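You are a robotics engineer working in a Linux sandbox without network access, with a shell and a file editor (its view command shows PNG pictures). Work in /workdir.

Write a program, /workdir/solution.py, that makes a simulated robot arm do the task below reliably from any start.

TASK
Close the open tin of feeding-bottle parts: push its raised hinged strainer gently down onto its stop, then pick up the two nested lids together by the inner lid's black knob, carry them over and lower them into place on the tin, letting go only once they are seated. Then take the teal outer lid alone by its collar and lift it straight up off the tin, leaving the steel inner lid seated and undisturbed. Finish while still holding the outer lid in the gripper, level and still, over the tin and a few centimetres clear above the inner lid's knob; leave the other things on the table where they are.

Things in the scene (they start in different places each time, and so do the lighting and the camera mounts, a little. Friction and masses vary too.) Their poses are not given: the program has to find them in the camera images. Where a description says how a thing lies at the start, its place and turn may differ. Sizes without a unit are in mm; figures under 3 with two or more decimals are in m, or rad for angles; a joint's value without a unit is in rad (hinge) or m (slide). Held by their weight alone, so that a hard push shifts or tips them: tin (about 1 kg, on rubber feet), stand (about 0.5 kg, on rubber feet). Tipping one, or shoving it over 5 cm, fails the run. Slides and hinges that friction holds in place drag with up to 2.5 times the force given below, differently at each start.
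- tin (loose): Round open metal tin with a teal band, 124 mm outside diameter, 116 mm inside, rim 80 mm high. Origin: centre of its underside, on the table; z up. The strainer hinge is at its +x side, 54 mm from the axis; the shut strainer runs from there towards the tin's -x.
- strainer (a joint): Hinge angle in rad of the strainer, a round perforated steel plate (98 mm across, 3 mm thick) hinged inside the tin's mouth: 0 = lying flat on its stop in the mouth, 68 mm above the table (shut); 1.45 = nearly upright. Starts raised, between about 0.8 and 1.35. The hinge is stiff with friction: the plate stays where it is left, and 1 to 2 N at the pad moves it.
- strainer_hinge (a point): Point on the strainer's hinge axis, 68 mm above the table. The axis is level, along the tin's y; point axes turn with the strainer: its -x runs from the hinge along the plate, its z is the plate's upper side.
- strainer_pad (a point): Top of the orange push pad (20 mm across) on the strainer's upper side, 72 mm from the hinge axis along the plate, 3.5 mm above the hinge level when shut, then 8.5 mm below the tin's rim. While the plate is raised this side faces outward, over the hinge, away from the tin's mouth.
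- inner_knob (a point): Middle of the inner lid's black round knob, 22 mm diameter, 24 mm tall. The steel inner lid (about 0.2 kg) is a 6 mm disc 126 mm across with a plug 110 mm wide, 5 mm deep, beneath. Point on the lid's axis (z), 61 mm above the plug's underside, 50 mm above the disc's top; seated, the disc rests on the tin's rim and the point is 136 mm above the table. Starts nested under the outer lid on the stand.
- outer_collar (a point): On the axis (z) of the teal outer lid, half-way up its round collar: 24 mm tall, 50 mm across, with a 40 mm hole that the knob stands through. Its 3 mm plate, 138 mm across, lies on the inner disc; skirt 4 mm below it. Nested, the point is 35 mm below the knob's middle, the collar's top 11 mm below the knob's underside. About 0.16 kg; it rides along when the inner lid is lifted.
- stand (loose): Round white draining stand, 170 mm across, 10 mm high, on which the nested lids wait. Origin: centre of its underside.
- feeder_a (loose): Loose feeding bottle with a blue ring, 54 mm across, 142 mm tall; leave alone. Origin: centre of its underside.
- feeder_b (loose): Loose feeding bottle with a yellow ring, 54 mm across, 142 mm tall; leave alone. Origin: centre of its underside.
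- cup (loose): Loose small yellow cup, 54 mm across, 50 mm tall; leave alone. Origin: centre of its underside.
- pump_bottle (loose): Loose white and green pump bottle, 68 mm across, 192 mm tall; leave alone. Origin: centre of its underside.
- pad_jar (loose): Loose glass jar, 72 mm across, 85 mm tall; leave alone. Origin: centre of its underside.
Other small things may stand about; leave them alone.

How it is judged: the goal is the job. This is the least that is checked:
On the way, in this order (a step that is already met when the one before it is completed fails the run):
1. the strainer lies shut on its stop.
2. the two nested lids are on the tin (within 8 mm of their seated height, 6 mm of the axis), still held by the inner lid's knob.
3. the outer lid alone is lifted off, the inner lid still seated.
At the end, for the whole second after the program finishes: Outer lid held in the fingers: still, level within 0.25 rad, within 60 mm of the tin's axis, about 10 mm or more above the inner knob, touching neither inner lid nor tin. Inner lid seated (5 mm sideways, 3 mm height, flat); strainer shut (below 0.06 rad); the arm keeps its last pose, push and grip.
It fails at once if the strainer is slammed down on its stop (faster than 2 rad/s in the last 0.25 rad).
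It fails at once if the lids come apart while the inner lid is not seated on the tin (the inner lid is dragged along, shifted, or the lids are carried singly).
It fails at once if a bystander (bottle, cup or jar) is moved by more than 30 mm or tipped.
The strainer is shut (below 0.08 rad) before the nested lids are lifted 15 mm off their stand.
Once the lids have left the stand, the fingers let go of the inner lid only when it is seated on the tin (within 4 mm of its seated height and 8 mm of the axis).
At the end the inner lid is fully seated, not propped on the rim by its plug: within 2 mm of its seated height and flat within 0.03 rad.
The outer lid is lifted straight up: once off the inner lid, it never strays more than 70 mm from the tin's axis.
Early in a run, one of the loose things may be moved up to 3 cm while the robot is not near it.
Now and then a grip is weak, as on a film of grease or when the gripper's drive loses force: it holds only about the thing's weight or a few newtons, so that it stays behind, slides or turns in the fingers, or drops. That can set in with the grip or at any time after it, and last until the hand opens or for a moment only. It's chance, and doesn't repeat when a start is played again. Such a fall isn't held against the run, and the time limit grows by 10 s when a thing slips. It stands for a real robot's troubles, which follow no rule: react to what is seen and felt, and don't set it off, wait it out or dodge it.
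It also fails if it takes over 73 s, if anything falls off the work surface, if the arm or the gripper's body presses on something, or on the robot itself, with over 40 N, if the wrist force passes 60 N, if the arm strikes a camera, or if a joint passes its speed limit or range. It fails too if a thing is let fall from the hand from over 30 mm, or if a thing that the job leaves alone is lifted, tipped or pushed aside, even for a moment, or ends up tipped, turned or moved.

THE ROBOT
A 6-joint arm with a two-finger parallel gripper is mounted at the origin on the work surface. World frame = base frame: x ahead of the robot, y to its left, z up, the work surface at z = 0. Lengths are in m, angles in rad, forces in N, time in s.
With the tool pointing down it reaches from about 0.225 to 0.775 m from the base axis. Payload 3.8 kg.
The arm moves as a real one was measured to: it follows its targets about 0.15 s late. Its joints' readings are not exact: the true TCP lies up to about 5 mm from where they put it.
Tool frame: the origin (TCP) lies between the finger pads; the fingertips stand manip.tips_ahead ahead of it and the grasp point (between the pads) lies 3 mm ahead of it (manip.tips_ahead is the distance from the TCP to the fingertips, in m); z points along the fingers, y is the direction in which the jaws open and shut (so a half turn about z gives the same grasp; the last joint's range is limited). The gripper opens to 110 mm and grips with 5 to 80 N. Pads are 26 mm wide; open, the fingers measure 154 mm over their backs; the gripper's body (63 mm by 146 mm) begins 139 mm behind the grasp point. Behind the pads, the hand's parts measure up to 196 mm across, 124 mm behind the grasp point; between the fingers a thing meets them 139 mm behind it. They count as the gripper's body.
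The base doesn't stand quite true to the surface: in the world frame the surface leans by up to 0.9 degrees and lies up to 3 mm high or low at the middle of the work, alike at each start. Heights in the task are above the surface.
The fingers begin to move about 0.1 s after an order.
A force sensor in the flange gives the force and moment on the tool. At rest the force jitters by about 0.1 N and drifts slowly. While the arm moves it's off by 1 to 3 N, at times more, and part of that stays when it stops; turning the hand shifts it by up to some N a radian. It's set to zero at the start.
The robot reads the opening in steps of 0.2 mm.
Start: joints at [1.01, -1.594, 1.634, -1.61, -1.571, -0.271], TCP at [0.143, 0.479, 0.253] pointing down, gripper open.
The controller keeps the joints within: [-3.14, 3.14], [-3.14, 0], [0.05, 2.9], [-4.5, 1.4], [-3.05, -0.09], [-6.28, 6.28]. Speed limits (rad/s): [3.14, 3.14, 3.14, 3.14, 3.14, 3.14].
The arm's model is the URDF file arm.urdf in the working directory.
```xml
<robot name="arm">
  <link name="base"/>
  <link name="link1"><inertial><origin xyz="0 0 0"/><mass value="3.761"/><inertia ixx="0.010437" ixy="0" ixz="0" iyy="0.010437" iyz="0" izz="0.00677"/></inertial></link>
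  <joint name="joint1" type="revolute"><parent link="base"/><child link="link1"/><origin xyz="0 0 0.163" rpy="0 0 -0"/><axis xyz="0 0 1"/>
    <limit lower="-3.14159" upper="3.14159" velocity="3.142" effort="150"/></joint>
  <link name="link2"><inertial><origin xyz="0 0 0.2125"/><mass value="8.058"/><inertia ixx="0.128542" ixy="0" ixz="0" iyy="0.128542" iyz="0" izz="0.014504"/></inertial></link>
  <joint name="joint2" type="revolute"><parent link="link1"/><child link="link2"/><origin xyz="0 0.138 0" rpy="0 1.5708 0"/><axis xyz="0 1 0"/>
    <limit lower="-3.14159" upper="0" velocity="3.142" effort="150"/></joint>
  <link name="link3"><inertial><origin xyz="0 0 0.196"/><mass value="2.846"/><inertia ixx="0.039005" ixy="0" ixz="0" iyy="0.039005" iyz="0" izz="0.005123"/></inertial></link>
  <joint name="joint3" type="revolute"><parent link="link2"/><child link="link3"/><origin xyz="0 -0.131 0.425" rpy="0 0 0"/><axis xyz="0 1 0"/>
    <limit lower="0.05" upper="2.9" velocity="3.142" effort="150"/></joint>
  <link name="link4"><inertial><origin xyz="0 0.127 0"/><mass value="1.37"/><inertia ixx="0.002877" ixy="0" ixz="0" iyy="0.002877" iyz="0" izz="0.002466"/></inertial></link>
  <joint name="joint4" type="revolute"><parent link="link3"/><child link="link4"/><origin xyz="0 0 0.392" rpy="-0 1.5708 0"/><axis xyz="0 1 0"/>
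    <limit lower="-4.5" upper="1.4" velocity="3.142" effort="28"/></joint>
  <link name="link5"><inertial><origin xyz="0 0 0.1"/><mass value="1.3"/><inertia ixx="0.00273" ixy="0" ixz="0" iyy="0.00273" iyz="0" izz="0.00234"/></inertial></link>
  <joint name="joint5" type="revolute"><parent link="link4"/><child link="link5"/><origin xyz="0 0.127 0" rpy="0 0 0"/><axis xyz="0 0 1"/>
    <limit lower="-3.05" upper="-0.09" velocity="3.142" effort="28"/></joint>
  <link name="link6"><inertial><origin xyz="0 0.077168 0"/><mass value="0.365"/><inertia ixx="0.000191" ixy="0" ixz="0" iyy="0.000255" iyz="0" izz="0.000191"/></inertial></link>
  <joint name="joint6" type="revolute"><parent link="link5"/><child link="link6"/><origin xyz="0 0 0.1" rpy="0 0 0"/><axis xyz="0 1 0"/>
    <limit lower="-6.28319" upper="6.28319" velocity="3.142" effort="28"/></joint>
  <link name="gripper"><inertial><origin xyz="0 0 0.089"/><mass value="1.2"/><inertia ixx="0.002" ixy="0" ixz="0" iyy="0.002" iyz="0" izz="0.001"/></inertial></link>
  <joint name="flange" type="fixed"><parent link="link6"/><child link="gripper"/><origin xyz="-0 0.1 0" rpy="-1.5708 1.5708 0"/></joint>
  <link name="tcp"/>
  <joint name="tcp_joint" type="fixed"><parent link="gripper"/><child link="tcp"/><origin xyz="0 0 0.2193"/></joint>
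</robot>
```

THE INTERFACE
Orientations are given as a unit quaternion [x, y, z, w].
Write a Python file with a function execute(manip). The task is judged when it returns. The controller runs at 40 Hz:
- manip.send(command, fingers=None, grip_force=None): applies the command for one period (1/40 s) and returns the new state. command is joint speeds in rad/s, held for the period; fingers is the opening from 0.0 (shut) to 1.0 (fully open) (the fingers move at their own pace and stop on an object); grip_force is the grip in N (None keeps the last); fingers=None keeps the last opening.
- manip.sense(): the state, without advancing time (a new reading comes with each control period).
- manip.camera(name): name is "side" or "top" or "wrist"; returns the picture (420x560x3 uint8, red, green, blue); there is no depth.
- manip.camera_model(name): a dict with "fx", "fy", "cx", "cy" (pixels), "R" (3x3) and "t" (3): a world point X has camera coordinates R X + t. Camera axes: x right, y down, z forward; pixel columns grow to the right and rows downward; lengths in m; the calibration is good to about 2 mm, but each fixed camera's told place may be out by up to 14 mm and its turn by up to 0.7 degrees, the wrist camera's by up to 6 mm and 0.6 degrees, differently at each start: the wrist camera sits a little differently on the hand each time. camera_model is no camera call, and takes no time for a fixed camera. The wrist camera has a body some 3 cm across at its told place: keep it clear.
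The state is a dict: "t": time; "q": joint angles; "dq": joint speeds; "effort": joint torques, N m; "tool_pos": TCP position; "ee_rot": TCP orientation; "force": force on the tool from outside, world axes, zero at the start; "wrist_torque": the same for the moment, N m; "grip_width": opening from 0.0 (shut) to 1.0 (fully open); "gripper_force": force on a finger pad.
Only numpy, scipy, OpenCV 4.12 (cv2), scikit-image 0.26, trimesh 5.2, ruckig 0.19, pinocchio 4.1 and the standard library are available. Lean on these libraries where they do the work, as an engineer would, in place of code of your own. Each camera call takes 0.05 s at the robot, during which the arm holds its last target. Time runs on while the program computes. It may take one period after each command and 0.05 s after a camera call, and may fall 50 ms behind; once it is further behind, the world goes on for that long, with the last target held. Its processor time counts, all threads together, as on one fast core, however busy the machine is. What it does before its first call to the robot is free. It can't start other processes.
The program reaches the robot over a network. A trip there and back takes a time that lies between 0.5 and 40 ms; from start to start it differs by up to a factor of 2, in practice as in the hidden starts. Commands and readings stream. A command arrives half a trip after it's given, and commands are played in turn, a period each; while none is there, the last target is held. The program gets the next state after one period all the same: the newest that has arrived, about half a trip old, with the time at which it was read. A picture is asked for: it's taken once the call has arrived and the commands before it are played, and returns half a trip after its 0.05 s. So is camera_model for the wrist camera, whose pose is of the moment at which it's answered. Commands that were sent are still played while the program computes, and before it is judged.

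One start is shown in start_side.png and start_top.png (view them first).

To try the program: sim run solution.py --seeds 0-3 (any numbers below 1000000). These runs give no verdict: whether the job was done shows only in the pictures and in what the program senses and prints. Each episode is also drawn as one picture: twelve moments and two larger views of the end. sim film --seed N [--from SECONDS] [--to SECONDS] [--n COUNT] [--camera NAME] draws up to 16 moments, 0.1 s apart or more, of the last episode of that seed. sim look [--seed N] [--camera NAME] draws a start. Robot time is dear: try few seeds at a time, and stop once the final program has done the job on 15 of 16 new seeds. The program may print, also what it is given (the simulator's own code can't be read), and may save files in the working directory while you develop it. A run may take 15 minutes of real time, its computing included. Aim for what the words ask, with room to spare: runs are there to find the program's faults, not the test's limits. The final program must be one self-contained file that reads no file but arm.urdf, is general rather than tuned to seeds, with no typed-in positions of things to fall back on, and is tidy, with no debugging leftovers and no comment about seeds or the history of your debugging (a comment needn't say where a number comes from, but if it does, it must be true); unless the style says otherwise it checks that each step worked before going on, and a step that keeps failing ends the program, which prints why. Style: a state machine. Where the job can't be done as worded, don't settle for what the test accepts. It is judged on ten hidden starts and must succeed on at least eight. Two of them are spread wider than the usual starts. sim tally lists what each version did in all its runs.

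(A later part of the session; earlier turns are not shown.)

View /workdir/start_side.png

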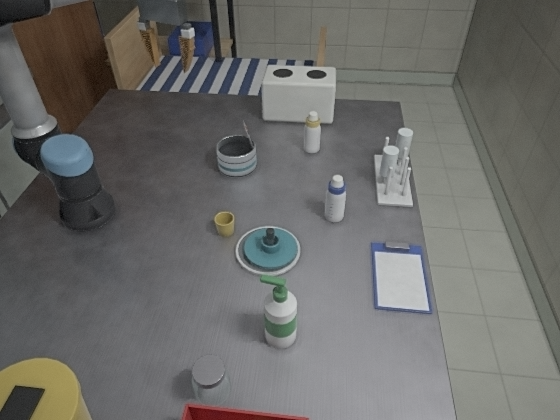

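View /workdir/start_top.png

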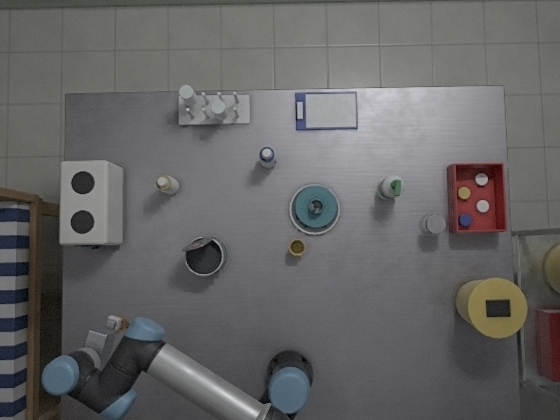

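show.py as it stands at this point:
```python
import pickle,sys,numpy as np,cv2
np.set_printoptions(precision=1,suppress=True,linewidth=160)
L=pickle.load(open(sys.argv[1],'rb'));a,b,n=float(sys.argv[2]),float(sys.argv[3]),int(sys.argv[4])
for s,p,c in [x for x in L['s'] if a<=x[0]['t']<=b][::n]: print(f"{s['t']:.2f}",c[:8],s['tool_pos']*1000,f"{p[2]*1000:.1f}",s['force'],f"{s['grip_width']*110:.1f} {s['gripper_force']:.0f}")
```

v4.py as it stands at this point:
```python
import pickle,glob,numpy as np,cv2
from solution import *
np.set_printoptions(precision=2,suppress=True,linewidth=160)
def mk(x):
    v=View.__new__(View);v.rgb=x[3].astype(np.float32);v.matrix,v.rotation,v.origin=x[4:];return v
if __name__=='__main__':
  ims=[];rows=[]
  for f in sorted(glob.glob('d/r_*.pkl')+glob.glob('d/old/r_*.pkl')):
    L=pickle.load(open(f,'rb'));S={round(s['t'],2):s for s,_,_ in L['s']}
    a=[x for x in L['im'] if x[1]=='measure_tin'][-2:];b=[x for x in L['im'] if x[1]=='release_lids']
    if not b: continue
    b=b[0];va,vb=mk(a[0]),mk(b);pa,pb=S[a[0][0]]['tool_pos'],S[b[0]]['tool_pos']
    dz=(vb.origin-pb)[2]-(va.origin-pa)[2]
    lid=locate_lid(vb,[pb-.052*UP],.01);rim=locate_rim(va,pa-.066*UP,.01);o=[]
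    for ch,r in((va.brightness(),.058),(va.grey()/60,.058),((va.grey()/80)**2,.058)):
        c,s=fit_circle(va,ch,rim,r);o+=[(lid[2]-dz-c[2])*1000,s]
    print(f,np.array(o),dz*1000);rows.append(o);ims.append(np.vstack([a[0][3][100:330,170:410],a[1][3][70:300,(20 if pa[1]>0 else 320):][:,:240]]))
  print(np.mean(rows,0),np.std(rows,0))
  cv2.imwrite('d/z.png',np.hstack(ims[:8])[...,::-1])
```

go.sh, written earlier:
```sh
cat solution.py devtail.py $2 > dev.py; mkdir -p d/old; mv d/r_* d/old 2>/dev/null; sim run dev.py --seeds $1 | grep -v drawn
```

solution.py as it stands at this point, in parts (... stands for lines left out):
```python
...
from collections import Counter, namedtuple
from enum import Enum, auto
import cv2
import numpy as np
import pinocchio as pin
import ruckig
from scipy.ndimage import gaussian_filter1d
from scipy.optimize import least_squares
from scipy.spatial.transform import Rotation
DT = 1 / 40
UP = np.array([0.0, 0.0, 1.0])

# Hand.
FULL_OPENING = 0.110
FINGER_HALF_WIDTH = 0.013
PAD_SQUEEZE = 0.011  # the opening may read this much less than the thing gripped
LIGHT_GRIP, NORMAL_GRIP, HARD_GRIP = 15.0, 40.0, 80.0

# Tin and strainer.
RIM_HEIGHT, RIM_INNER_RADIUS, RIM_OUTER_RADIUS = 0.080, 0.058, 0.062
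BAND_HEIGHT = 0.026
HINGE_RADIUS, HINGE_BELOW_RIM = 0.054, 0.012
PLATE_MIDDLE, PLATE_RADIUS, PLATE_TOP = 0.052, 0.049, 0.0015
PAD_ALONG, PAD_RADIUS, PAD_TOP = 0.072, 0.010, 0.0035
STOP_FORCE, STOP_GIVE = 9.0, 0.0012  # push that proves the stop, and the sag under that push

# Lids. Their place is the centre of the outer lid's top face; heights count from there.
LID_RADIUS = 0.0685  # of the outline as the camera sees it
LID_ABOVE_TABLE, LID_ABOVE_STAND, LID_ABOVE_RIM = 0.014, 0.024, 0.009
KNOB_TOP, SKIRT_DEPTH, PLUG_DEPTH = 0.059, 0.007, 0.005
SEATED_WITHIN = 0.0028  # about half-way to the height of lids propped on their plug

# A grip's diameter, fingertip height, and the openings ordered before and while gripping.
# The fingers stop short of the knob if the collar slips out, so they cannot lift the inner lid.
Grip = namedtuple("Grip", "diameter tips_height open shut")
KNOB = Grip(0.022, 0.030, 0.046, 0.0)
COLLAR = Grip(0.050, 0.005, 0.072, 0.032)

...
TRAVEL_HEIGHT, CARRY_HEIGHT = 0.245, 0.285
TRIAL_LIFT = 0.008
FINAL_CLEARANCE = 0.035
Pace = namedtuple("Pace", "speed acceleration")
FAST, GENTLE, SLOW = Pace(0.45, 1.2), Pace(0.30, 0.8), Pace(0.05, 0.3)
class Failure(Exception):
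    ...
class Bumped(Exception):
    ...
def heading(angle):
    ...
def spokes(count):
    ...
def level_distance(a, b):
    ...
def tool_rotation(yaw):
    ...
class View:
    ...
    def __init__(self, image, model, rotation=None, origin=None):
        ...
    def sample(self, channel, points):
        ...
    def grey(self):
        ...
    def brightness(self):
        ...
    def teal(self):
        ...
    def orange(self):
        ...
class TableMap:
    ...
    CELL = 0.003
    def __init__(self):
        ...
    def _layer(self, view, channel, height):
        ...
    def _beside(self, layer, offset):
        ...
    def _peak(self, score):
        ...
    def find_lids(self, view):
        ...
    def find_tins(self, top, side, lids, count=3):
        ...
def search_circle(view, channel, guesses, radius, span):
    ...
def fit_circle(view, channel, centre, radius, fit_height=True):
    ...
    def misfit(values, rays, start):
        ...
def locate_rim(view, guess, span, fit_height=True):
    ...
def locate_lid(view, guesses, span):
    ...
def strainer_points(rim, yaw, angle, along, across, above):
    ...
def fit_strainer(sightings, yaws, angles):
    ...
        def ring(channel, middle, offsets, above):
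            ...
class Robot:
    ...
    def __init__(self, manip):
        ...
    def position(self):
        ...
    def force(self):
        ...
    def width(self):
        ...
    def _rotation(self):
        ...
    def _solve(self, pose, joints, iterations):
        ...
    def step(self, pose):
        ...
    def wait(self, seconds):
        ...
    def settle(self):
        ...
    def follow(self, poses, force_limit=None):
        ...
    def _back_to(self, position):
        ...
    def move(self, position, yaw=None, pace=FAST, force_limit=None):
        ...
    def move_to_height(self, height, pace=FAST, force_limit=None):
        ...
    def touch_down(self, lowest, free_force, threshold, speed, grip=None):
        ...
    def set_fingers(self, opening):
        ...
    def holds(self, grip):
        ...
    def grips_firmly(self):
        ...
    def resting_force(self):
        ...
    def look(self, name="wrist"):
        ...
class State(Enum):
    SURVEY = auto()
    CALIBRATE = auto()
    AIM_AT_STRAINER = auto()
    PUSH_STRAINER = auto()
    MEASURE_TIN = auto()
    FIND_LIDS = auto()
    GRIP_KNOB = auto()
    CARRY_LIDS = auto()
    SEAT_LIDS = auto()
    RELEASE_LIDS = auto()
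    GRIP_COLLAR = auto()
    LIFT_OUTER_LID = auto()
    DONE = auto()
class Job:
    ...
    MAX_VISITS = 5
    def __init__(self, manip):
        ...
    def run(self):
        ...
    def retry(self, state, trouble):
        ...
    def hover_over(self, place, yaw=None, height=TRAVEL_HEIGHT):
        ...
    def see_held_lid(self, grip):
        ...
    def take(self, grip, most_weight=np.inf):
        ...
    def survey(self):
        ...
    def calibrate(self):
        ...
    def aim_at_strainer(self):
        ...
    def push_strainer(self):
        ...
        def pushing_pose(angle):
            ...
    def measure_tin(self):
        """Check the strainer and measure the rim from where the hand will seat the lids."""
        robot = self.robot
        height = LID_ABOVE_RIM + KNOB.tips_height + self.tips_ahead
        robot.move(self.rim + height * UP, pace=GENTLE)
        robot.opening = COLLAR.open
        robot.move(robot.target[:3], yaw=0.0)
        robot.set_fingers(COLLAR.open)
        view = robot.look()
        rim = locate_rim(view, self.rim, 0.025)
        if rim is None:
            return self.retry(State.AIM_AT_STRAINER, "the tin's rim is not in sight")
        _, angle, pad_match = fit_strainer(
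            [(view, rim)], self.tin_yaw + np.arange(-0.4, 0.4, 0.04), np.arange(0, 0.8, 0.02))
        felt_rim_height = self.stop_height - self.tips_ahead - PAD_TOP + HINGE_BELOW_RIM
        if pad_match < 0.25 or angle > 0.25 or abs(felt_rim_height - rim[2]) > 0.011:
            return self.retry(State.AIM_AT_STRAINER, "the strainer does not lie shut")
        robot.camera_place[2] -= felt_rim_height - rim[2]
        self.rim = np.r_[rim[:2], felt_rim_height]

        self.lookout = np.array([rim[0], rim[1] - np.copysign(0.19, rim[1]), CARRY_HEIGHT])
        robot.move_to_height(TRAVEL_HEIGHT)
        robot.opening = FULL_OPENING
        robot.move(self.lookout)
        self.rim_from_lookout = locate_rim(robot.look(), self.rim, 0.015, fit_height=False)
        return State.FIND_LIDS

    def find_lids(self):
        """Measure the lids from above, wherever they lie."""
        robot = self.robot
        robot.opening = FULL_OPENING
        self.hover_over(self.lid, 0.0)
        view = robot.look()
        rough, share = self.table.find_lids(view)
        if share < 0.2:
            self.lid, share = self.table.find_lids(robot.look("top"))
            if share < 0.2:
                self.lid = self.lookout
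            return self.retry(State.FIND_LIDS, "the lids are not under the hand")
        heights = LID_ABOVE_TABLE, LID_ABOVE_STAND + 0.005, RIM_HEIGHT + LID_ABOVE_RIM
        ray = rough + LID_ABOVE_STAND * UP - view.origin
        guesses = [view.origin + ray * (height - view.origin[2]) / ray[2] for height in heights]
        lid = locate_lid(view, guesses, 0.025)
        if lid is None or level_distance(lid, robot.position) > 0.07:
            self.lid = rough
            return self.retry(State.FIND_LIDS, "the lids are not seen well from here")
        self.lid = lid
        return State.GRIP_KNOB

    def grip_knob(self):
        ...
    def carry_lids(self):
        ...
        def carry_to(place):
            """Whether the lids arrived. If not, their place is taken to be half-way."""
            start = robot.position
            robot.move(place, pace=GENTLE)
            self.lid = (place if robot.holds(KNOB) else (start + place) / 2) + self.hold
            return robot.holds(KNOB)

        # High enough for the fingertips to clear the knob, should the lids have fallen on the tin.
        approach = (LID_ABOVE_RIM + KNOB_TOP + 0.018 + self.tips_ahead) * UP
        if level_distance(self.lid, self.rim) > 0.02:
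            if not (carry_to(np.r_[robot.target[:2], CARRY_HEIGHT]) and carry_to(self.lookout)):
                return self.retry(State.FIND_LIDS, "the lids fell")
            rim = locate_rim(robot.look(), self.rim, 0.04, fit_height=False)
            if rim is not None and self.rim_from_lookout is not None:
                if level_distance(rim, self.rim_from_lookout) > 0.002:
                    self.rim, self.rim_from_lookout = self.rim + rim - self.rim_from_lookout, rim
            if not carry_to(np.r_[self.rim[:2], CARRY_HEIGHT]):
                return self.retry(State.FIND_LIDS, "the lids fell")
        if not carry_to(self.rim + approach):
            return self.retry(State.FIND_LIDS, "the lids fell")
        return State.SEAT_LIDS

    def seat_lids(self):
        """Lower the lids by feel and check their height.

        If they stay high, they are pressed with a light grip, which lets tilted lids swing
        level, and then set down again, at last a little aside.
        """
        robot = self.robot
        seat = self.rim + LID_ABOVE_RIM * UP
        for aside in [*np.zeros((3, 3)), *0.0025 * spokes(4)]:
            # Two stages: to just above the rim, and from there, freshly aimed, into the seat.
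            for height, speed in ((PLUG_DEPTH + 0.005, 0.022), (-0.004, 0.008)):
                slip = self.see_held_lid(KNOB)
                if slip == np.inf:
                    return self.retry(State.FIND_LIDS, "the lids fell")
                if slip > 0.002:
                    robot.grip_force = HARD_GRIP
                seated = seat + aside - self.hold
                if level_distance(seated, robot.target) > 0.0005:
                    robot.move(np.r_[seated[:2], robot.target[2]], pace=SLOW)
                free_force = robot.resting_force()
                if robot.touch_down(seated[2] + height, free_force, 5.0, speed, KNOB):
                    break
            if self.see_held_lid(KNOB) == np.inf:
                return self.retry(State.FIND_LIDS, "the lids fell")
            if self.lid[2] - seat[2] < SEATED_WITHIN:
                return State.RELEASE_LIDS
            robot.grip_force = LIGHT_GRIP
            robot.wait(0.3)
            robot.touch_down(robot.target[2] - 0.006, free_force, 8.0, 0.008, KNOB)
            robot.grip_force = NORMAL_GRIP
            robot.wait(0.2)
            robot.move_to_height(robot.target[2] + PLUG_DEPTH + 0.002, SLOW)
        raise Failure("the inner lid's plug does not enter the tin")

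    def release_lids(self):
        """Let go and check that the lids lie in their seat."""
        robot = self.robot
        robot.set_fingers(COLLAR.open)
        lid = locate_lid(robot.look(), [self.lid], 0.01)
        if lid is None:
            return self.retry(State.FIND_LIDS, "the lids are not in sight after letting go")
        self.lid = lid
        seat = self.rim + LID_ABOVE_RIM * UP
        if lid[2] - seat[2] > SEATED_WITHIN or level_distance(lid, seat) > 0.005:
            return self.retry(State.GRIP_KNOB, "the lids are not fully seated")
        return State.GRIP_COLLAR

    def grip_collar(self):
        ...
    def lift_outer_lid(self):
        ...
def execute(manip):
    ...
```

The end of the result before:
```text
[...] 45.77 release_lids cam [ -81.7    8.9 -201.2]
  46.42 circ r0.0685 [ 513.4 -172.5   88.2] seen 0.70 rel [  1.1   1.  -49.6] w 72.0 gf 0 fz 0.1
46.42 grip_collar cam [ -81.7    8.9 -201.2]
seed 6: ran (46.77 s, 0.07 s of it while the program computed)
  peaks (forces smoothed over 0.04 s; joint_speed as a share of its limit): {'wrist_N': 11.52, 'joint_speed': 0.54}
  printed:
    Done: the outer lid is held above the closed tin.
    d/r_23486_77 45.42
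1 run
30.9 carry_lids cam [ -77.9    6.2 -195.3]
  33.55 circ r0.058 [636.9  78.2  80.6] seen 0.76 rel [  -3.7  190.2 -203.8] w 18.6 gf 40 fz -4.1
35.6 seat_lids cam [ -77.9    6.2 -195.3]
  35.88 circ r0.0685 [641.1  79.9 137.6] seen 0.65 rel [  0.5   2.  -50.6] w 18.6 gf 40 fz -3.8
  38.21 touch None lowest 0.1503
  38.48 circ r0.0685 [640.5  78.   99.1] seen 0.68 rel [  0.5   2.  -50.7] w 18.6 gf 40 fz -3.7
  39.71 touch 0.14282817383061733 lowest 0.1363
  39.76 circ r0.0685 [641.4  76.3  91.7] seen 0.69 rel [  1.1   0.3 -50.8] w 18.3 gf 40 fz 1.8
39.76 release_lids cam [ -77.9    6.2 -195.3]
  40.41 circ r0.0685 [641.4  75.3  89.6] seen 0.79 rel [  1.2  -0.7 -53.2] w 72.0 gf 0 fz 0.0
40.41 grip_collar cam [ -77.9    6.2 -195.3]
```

```bash
cd /workdir; f=$(ls d/old/r_23196_229.pkl); head -28 d/old/r_23196_229.txt; python3 show.py $f 10.5 12.4 3; python3 -c "
import pickle,cv2,numpy as np
L=pickle.load(open('$f','rb'));I=[x[3] for x in L['im']]
cv2.imwrite('d/z.png',np.hstack([cv2.resize(I[i][80:340,150:410],None,fx=2.3,fy=2.3) for i in (5,6,7)])[...,::-1])"
```

View /workdir/d/z.png

```text
0.0 survey cam [ -75.8    4.9 -199.6]
0.0 calibrate cam [ -75.8    4.9 -199.6]
  1.83 circ r0.058 [466.6 229.7  80.7] seen 0.80 rel [  25.7    3.6 -164.3] w 110.1 gf 0 fz -0.3
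  3.19 circ r0.058 [467.4 230.6  81.7] seen 0.79 rel [   0.8    0.9 -163.3] w 110.1 gf 0 fz -0.6
  4.54 circ r0.058 [467.9 231.3  80.3] seen 0.78 rel [   1.3    1.6 -164.7] w 110.1 gf 0 fz -0.2
  4.54 strainer 0.22 0.92 0.78
4.54 aim_at_strainer cam [ -76.7    4.1 -199.6]
  6.04 circ r0.058 [468.  229.7  81.1] seen 0.82 rel [   0.    -0.2 -163.9] w 110.1 gf 0 fz -0.3
  6.04 strainer 0.27 0.92 0.80
6.04 push_strainer cam [ -76.7    4.1 -199.6]
  12.44 touch 0.08997390064854405 lowest 0.0796
12.44 measure_tin cam [ -76.7    4.1 -199.6]
  14.04 circ r0.058 [467.2 229.2  79.7] seen 0.74 rel [ -0.8  -0.5 -62.4] w 72.0 gf 0 fz -0.6
  14.04 strainer 0.55 0.54 0.94
14.04 aim_at_strainer cam [ -76.7    4.1 -199.6]
  15.74 circ r0.058 [467.4 229.6  79.7] seen 0.94 rel [  -0.7   -0.1 -165.3] w 110.1 gf 0 fz -0.9
  15.74 strainer 0.22 0.04 0.90
15.74 push_strainer cam [ -76.7    4.1 -199.6]
  20.52 touch 0.09002482189540946 lowest 0.0782
20.52 measure_tin cam [ -76.7    4.1 -199.6]
  22.07 circ r0.058 [467.2 229.5  79.7] seen 0.71 rel [ -0.1  -0.1 -60.9] w 72.0 gf 0 fz -0.4
  22.07 strainer 0.58 0.52 0.94
22.07 aim_at_strainer cam [ -76.7    4.1 -199.6]
  23.77 circ r0.058 [467.3 229.6  79.5] seen 0.95 rel [  -0.     0.  -165.5] w 110.1 gf 0 fz -0.8
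  23.77 strainer 0.22 0.04 0.90
23.77 push_strainer cam [ -76.7    4.1 -199.6]
  28.52 touch 0.09004511571336445 lowest 0.0780
28.52 measure_tin cam [ -76.7    4.1 -199.6]
10.52 push_str [464.1 228.7 104.8] 103.7 [-0.8 -1.6  1.5] 0.4 1
10.59 push_str [464.1 228.6 104.2] 103.1 [-0.7 -1.3  1.4] 0.4 1
10.67 push_str [464.2 228.6 103.6] 102.5 [-0.4 -1.7  1.3] 0.4 1
10.74 push_str [464.1 228.6 103. ] 101.9 [-0.2 -1.4  1.2] 0.4 1
10.82 push_str [464.2 228.7 102.4] 101.3 [-0.3 -1.4  1.6] 0.4 1
10.89 push_str [464.1 228.6 101.8] 100.7 [-0.4 -1.5  1.3] 0.4 1
10.97 push_str [464.1 228.7 101.2] 100.1 [-0.5 -1.4  1.5] 0.4 1
11.04 push_str [464.1 228.6 100.6] 99.5 [-0.6 -1.6  1.6] 0.4 1
11.12 push_str [464.1 228.6 100. ] 98.9 [-0.2 -1.5  1.3] 0.4 1
11.19 push_str [464.1 228.6  99.4] 98.3 [-0.4 -1.1  1.6] 0.4 1
11.27 push_str [464.1 228.6  98.8] 97.7 [-0.8 -1.6  1.3] 0.4 1
11.34 push_str [464.1 228.6  98.2] 97.1 [-0.6 -1.6  1.3] 0.4 1
11.42 push_str [464.1 228.6  97.6] 96.5 [-0.6 -1.8  1.4] 0.4 1
11.49 push_str [464.1 228.6  97. ] 95.9 [-0.9 -1.7  1.3] 0.4 1
11.57 push_str [464.1 228.6  96.4] 95.3 [-1.1 -1.4  1.4] 0.4 1
11.64 push_str [464.1 228.6  95.8] 94.7 [-0.8 -1.6  1.3] 0.4 1
11.72 push_str [464.1 228.6  95.2] 94.1 [-0.9 -1.3  1.2] 0.4 1
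11.79 push_str [464.1 228.7  94.6] 93.5 [-0.9 -1.6  1.4] 0.4 1
11.87 push_str [464.1 228.6  94. ] 92.9 [-0.6 -1.7  1. ] 0.4 1
11.94 push_str [464.1 228.6  93.4] 92.3 [-0.9 -1.3  1.3] 0.4 1
12.02 push_str [464.1 228.6  92.8] 91.7 [-0.8 -1.6  1.3] 0.4 1
12.09 push_str [464.1 228.6  92.2] 91.1 [-0.6 -1.6  1.3] 0.4 1
12.17 push_str [464.1 228.6  91.6] 90.5 [-0.6 -1.8  1.2] 0.4 1
12.24 push_str [464.1 228.6  91. ] 89.9 [-1.  -1.7  3.5] 0.4 2
12.32 push_str [464.2 228.7  90.6] 89.3 [-1.6 -1.8  5.9] 0.4 3
12.39 push_str [464.3 228.7  90.1] 88.7 [-2.4 -1.9  9.1] 0.4 5
```

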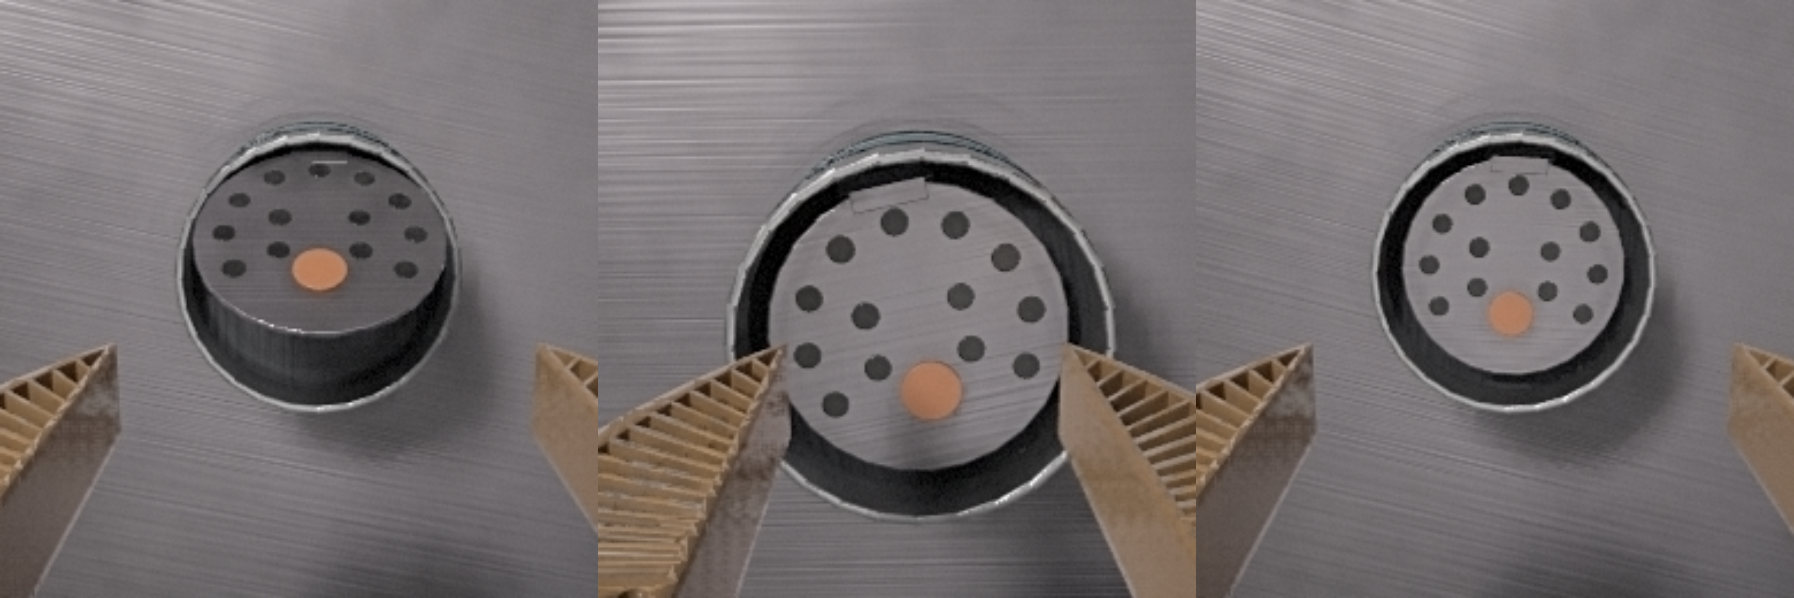

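```bash
cd /workdir; cat > v5.py <<'E'
from v4 import *
import re
for f in sorted(glob.glob('d/r_*.pkl')+glob.glob('d/old/r_*.pkl')):
    L=pickle.load(open(f,'rb'));S={round(s['t'],2):s for s,_,_ in L['s']}
    if not any(x[1]=='find_lids' for x in L['im']): continue
    a=[x for x in L['im'] if x[1]=='measure_tin'][-2:]
    yaw=float([e for e in L['ev'] if re.search('strainer -?\\d',e)][1].split()[2])
    va,vb=mk(a[0]),mk(a[1]);rim=locate_rim(va,S[a[0][0]]['tool_pos']-.066*UP,.01)
    rb=locate_rim(vb,rim,.015);sb=fit_circle(vb,vb.brightness(),rb,.058)[1]
    Y,A=yaw+np.arange(-.3,.3,.03),np.arange(0,.8,.02)
    print(f[-14:],np.array(fit_strainer([(va,rim),(vb,rb)],Y,A)),np.array(fit_strainer([(vb,rb)],Y,A)),np.array(fit_strainer([(va,rim)],Y,[0.])),round(sb,2),(rb-rim)*1000)
E
python3 v5.py
```

```text
_22242_309.pkl [-1.01  0.    0.97] [-0.98  0.    0.95] [-1.1   0.    0.98] 0.99 [4.58 0.21 1.46]
_22372_142.pkl [-0.58  0.    0.91] [-0.61  0.02  0.87] [-0.58  0.    0.95] 0.91 [-4.97  0.29 -4.11]
_22372_206.pkl [-0.47  0.    0.96] [-0.59  0.02  0.95] [-0.47  0.    0.98] 0.96 [3.01 0.06 2.72]
r_22373_77.pkl [-0.24  0.02  0.92] [-0.24  0.02  0.89] [-0.33  0.    0.96] 0.98 [-4.08  0.98 -6.48]
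_22376_262.pkl [0.75 0.   0.97] [0.72 0.   0.94] [0.66 0.   1.  ] 0.9 [-2.28  0.08 -5.19]
_22465_145.pkl [0.69 0.   0.88] [0.72 0.   0.8 ] [0.63 0.   0.96] 0.92 [-2.29 -0.76 -3.23]
_22466_250.pkl [-0.79  0.    0.99] [-0.82  0.    0.99] [-0.76  0.    1.  ] 0.99 [4.52 0.43 2.12]
_22705_240.pkl [-0.46  0.    0.97] [-0.4   0.    0.97] [-0.46  0.    1.  ] 0.82 [-2.29 -0.67  2.05]
_22707_172.pkl [-0.56  0.    0.94] [-0.59  0.02  0.93] [-0.59  0.    0.95] 0.88 [ 4.26  0.   -1.62]
_22714_381.pkl [-0.41  0.02  0.72] [-0.35  0.    0.46] [-0.41  0.    0.99] 0.95 [ 3.36  0.92 -1.18]
_22718_150.pkl [-0.45  0.    0.98] [-0.51  0.02  0.98] [-0.45  0.    0.99] 0.96 [ 3.97  0.5  -0.22]
_22809_216.pkl [1.14 0.   0.93] [1.14 0.   0.92] [1.14 0.   0.95] 0.99 [-3.96 -0.4  -6.02]
_22836_214.pkl [0.59 0.   0.94] [0.62 0.02 0.93] [0.59 0.   0.95] 0.9 [-1.72 -1.4  -0.97]
r_22860_82.pkl [-0.7   0.02  0.88] [-0.64  0.    0.85] [-0.7  0.   0.9] 0.96 [ 3.63  0.05 -4.22]
r_22877_80.pkl [0.83 0.   0.99] [0.86 0.   0.98] [0.83 0.   1.  ] 0.83 [-1.94 -0.41 -4.15]
_22986_223.pkl [1.08 0.02 0.96] [1.08 0.02 0.93] [1.2  0.   0.97] 0.99 [ 4.15  0.57 -1.21]
r_23071_96.pkl [-0.95  0.02  0.9 ] [-0.95  0.02  0.87] [-0.92  0.    0.91] 0.98 [-2.34 -0.63 -1.61]
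_23075_255.pkl [-1.17  0.    0.96] [-1.17  0.    0.94] [-1.11  0.    0.98] 0.93 [-3.38  0.48 -0.27]
_23372_172.pkl [-1.14  0.    0.95] [-1.14  0.    0.93] [-1.11  0.    0.97] 0.89 [ 3.69 -0.42  4.03]
r_23486_77.pkl [-0.27  0.    0.93] [-0.24  0.02  0.89] [-0.27  0.    0.96] 0.98 [-4.21  1.02 -6.84]
```

```bash
cd /workdir; python3 - <<'E'
s=open('solution.py').read()
def rep(a,b):
    global s
    assert s.count(a)==1,a
    s=s.replace(a,b)
def between(a,b,new):
    global s
    i=s.index(a);j=s.index(b,i);s=s[:i]+new+s[j:]
rep("LIGHT_GRIP, NORMAL_GRIP, HARD_GRIP = 15.0, 40.0, 80.0","NORMAL_GRIP, HARD_GRIP = 50.0, 80.0")
rep("SEATED_WITHIN = 0.0028  # about half-way to the height of lids propped on their plug\n","SURELY_SEATED, SEATED = 0.0022, 0.003  # how far above their seat seated lids may be seen\n")
rep("> SEATED_WITHIN or","> SEATED or")
rep('''        """Check the strainer and measure the rim from where the hand will seat the lids."""''',
'''        """Measure the rim from where the hand will seat the lids, and check the strainer.

        Its angle shows only from aside, so the check ends at the lookout.
        """''')
between("        _, angle, pad_match = fit_strainer(","    def find_lids(self):",'''        self.rim = rim
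        height_error = self.stop_height - self.tips_ahead - PAD_TOP + HINGE_BELOW_RIM - rim[2]
        if abs(height_error) > 0.011:
            return self.retry(State.AIM_AT_STRAINER, "the strainer stopped at the wrong height")
        robot.camera_place[2] -= height_error
        self.rim = rim + height_error * UP

        self.lookout = np.array([rim[0], rim[1] - np.copysign(0.19, rim[1]), CARRY_HEIGHT])
        robot.move_to_height(TRAVEL_HEIGHT)
        robot.opening = FULL_OPENING
        robot.move(self.lookout)
        far_view = robot.look()
        self.rim_from_lookout = locate_rim(far_view, self.rim, 0.015)
        if self.rim_from_lookout is None:
            return self.retry(State.AIM_AT_STRAINER, "the tin's rim is not in sight from aside")
        _, angle, pad_match = fit_strainer(
            [(view, rim), (far_view, self.rim_from_lookout)],
            self.tin_yaw + np.arange(-0.3, 0.3, 0.03), np.arange(0, 0.8, 0.02))
        if pad_match < 0.25 or angle > 0.07:
            return self.retry(State.AIM_AT_STRAINER, "the strainer does not lie shut")
        return State.FIND_LIDS

''')
rep("""            rim = locate_rim(robot.look(), self.rim, 0.04, fit_height=False)
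            if rim is not None and self.rim_from_lookout is not None:
                if level_distance(rim, self.rim_from_lookout) > 0.002:
                    self.rim, self.rim_from_lookout = self.rim + rim - self.rim_from_lookout, rim
""","""            rim = locate_rim(robot.look(), self.rim_from_lookout, 0.04, fit_height=False)
            if rim is not None and level_distance(rim, self.rim_from_lookout) > 0.002:
                self.rim, self.rim_from_lookout = self.rim + rim - self.rim_from_lookout, rim
""")
between("    def seat_lids(self):","    def release_lids",'''    def seat_lids(self):
        """Lower the lids by feel and check their height.

        If they stay high they are set down again: harder, which swings tilted lids level,
        and then a little to each side.
        """
        robot = self.robot
        seat = self.rim + LID_ABOVE_RIM * UP
        centred = np.zeros(3)
        attempts = [(centred, 5.0, SURELY_SEATED), (centred, 9.0, SURELY_SEATED),
                    *((aside, 7.0, SURELY_SEATED) for aside in 0.0025 * spokes(4)),
                    (centred, 9.0, SEATED)]
        for aside, push, tolerance in attempts:
            # Two stages: to just above the rim, and from there, freshly aimed, into the seat.
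            for height, speed in ((PLUG_DEPTH + 0.005, 0.022), (-0.004, 0.008)):
                slip = self.see_held_lid(KNOB)
                if slip == np.inf:
                    return self.retry(State.FIND_LIDS, "the lids fell")
                if slip > 0.002:
                    robot.grip_force = HARD_GRIP
                seated = seat + aside - self.hold
                if level_distance(seated, robot.target) > 0.0005:
                    robot.move(np.r_[seated[:2], robot.target[2]], pace=SLOW)
                if robot.touch_down(seated[2] + height, robot.resting_force(), push, speed, KNOB):
                    break
            if self.see_held_lid(KNOB) == np.inf:
                return self.retry(State.FIND_LIDS, "the lids fell")
            if self.lid[2] - seat[2] < tolerance:
                return State.RELEASE_LIDS
            robot.move_to_height(robot.target[2] + PLUG_DEPTH + 0.002, SLOW)
        raise Failure("the inner lid's plug does not enter the tin")

''')
open('solution.py','w').write(s)
E
cat inj0.py - > inj4.py <<'E'
def COND(r,j,cur):
    if cur=='seat_lids' and 'off' not in _I['done']: _I['done'].add('off')
_s=Job.seat_lids
def _sl(self):
    if self.visits[State.SEAT_LIDS]==1: self.rim=self.rim+[0,.0045,0]
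    return _s(self)
Job.seat_lids=_sl
E
for a in "3 inj2a.py" "12 inj4.py"; do bash go.sh $a; sed -n '/carry_lids/,$p' d/r_*.txt; done
```

```text
seed 3: ran (36.18 s, 0.1 s of it while the program computed)
  peaks (forces smoothed over 0.04 s; joint_speed as a share of its limit): {'wrist_N': 15.59, 'joint_speed': 0.53}
  printed:
    28.3 s: the fingers shut to 44 mm, not on the lid's handle; going to GRIP_KNOB
    30.7 s: the fingers shut to 43 mm, not on the lid's handle; going to GRIP_KNOB
    32.8 s: the fingers shut to 43 mm, not on the lid's handle; going to GRIP_KNOB
    34.9 s: the fingers shut to 43 mm, not on the lid's handle; going to GRIP_KNOB
    Stopped: GRIP_KNOB keeps failing; last trouble: the fingers shut to 43 mm, not on the lid's handle
    d/r_23626_229 34.88
1 run
seed 12: ran (43.41 s, 0.08 s of it while the program computed)
  peaks (forces smoothed over 0.04 s; joint_speed as a share of its limit): {'wrist_N': 12.64, 'joint_speed': 0.54}
  printed:
    Done: the outer lid is held above the closed tin.
    d/r_23740_291 42.06
1 run
24.78 carry_lids cam [ -75.4    3.5 -196.2]
  27.68 circ r0.058 [524.9 288.   77.1] seen 0.93 rel [  -2.2  191.4 -207.6] w 18.1 gf 50 fz -3.7
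29.73 seat_lids cam [ -75.4    3.5 -196.2]
  29.98 circ r0.0685 [526.9 286.  134.2] seen 0.69 rel [ -0.1  -0.6 -52. ] w 18.1 gf 50 fz -3.7
  32.39 touch None lowest 0.1495
  32.67 circ r0.0685 [527.  291.1  96.8] seen 0.69 rel [ -0.2  -0.6 -52. ] w 18.1 gf 50 fz -3.6
  33.59 touch 0.14426284464069414 lowest 0.1355
  33.77 circ r0.0685 [527.3 290.5  92.1] seen 0.68 rel [ -0.2  -0.6 -52. ] w 18.1 gf 50 fz -0.4
  34.49 circ r0.0685 [527.1 290.9  98.8] seen 0.69 rel [ -0.2  -0.5 -52.1] w 18.1 gf 50 fz -3.8
  34.74 touch None lowest 0.1496
  34.99 circ r0.0685 [527.1 290.9  96.8] seen 0.69 rel [ -0.2  -0.5 -52. ] w 18.1 gf 50 fz -3.4
  36.42 touch 0.14046515136172738 lowest 0.1355
  36.45 circ r0.0685 [527.8 289.9  88.5] seen 0.69 rel [ -0.1  -0.7 -51.9] w 18.1 gf 50 fz 11.9
36.45 release_lids cam [ -75.4    3.5 -196.2]
  37.1 circ r0.0685 [527.9 289.2  88. ] seen 0.78 rel [  0.1  -1.5 -52.4] w 72.0 gf 0 fz 0.5
37.1 grip_collar cam [ -75.4    3.5 -196.2]
  37.45 circ r0.0685 [527.9 289.2  88.1] seen 0.79 rel [  0.1  -1.5 -52.4] w 72.0 gf 0 fz 0.2
  39.02 circ r0.0685 [527.9 289.1  88.1] seen 0.72 rel [ -0.1  -0.8 -27. ] w 46.4 gf 51 fz 0.9
  39.88 circ r0.0685 [527.8 289.   95.7] seen 0.72 rel [ -0.1  -0.8 -27.2] w 46.4 gf 51 fz -1.4
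39.88 lift_outer_lid cam [ -75.4    3.5 -196.2]
  41.51 circ r0.0685 [527.8 289.  188.3] seen 0.71 rel [ -0.1  -0.9 -27.2] w 46.4 gf 51 fz -1.3
  42.06 circ r0.0685 [527.8 289.  188.4] seen 0.72 rel [ -0.1  -0.9 -27.1] w 46.4 gf 51 fz -1.3
```

```bash
cd /workdir; f=d/old/r_23626_229; tail -18 $f.txt; python3 show.py $f.pkl 26 28.4 4; python3 -c "
import pickle,cv2,numpy as np
L=pickle.load(open('$f.pkl','rb'));I=[x[3] for x in L['im'] if x[0]>23]
cv2.imwrite('d/z.png',np.hstack([cv2.resize(I[i][80:340,150:410],None,fx=2.3,fy=2.3) for i in (0,1,2)])[...,::-1])"
```

View /workdir/d/z.png

```text
  16.11 circ r0.058 [464.  229.8  76.5] seen 0.97 rel [  -3.3  190.3 -208.5] w 110.1 gf 0 fz -0.6
  16.11 strainer 0.24 0.02 0.89
16.11 find_lids cam [ -76.8    4.  -197.6]
  17.46 circ r0.0685 [ 509.9 -177.4   26.1] seen 0.99 rel [   3.    10.4 -218.9] w 110.1 gf 0 fz -0.2
17.46 grip_knob cam [ -76.8    4.  -197.6]
  18.61 circ r0.0685 [ 510.2 -177.5   25.3] seen 0.79 rel [  0.2  -0.  -96.9] w 46.0 gf 0 fz -0.2
  20.57 circ r0.0685 [ 509.9 -178.2   25.4] seen 0.68 rel [ -0.2  -0.8 -51.7] w 18.1 gf 50 fz -1.4
  21.42 circ r0.0685 [ 509.8 -177.8   33.2] seen 0.70 rel [ -0.2  -0.5 -51.8] w 18.1 gf 50 fz -4.3
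23.64 find_lids cam [ -76.8    4.  -197.6]
  24.92 circ r0.0685 [ 402.8 -176.7   10. ] seen 0.79 rel [  -7.     1.1 -235. ] w 110.1 gf 0 fz -0.7
24.92 grip_knob cam [ -76.8    4.  -197.6]
  26.12 circ r0.0685 [ 402.9 -176.9    8.1] seen 0.52 rel [  0.1  -0.2 -98. ] w 46.0 gf 0 fz -0.3
28.29 grip_knob cam [ -76.8    4.  -197.6]
  29.19 circ r0.0685 [ 402.3 -177.    62.2] seen 0.55 rel [ -0.6  -0.1 -41.8] w 46.2 gf 8 fz -2.0
30.69 grip_knob cam [ -76.8    4.  -197.6]
  31.54 circ r0.0685 [ 401.4 -176.2  104.3] seen 0.42 rel [ -0.8   0.8 -53.7] w 46.2 gf 8 fz -2.1
32.77 grip_knob cam [ -76.8    4.  -197.6]
  33.64 circ r0.0685 [ 400.5 -175.6  146.4] seen 0.42 rel [ -0.8   0.6 -53.7] w 46.2 gf 8 fz -2.1
26.02 grip_kno [ 402.8 -176.7  106.2] 106.0 [ 0.3 -1.5 -0.5] 46.0 0
26.12 grip_kno [ 402.8 -176.7  106. ] 106.0 [ 0.2 -1.6 -0.3] 46.0 0
26.27 grip_kno [ 402.8 -176.7  106. ] 105.6 [ 0.2 -1.3 -0.2] 46.0 0
26.37 grip_kno [ 402.9 -176.8  105.5] 102.9 [ 0.4 -1.6 -0.1] 46.0 0
26.47 grip_kno [ 402.9 -176.8  103.5] 98.2 [ 0.5 -1.3  0.3] 46.0 0
26.57 grip_kno [ 402.9 -176.8   99.6] 93.2 [-0.  -1.8  0.4] 46.0 0
26.67 grip_kno [ 402.9 -176.8   94.9] 88.2 [ 0.5 -1.8  0. ] 46.0 0
26.77 grip_kno [ 402.9 -176.8   90. ] 83.2 [ 0.5 -1.7 -0.2] 46.0 0
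26.87 grip_kno [ 402.9 -176.8   85. ] 78.2 [ 0.4 -1.7 -0. ] 46.0 0
26.97 grip_kno [ 402.9 -176.8   80. ] 73.2 [ 0.3 -1.4 -0.3] 46.0 0
27.07 grip_kno [ 402.9 -176.9   75. ] 68.2 [ 0.4 -2.2 -0.4] 46.0 0
27.17 grip_kno [ 402.9 -176.9   70. ] 63.5 [ 0.2 -1.9 -0.2] 46.0 0
27.27 grip_kno [ 402.9 -176.9   65.3] 60.6 [-0.3 -1.1  0.7] 46.0 1
27.37 grip_kno [ 403.1 -177.    62.3] 60.1 [-0.5  0.1 10.5] 46.2 7
27.47 grip_kno [ 403.3 -177.1   61.2] 60.1 [-1.4  1.1 13.1] 46.2 9
27.57 grip_kno [ 403.3 -177.1   60.9] 60.1 [-1.8  1.5 13.9] 46.2 9
27.67 grip_kno [ 403.4 -177.1   60.8] 60.1 [-1.8  1.6 14.3] 46.2 9
27.77 grip_kno [ 403.4 -177.1   60.8] 60.1 [-1.8  1.7 14.2] 46.2 9
27.87 grip_kno [ 403.4 -177.1   60.8] 60.1 [-2.1  1.6 14.9] 44.0 50
27.97 grip_kno [ 403.4 -177.1   60.8] 60.1 [-1.6  1.6 14.9] 44.0 50
28.07 grip_kno [ 403.4 -177.1   60.8] 60.1 [-2.   1.4 14.8] 44.0 50
28.17 grip_kno [ 403.4 -177.1   60.8] 60.1 [-2.   1.3 14.2] 46.0 14
28.27 grip_kno [ 403.4 -177.1   60.8] 60.1 [-2.1  1.  14.5] 46.2 10
28.37 grip_kno [ 403.4 -177.2   60.8] 60.7 [-2.   1.3 14. ] 46.2 9
```

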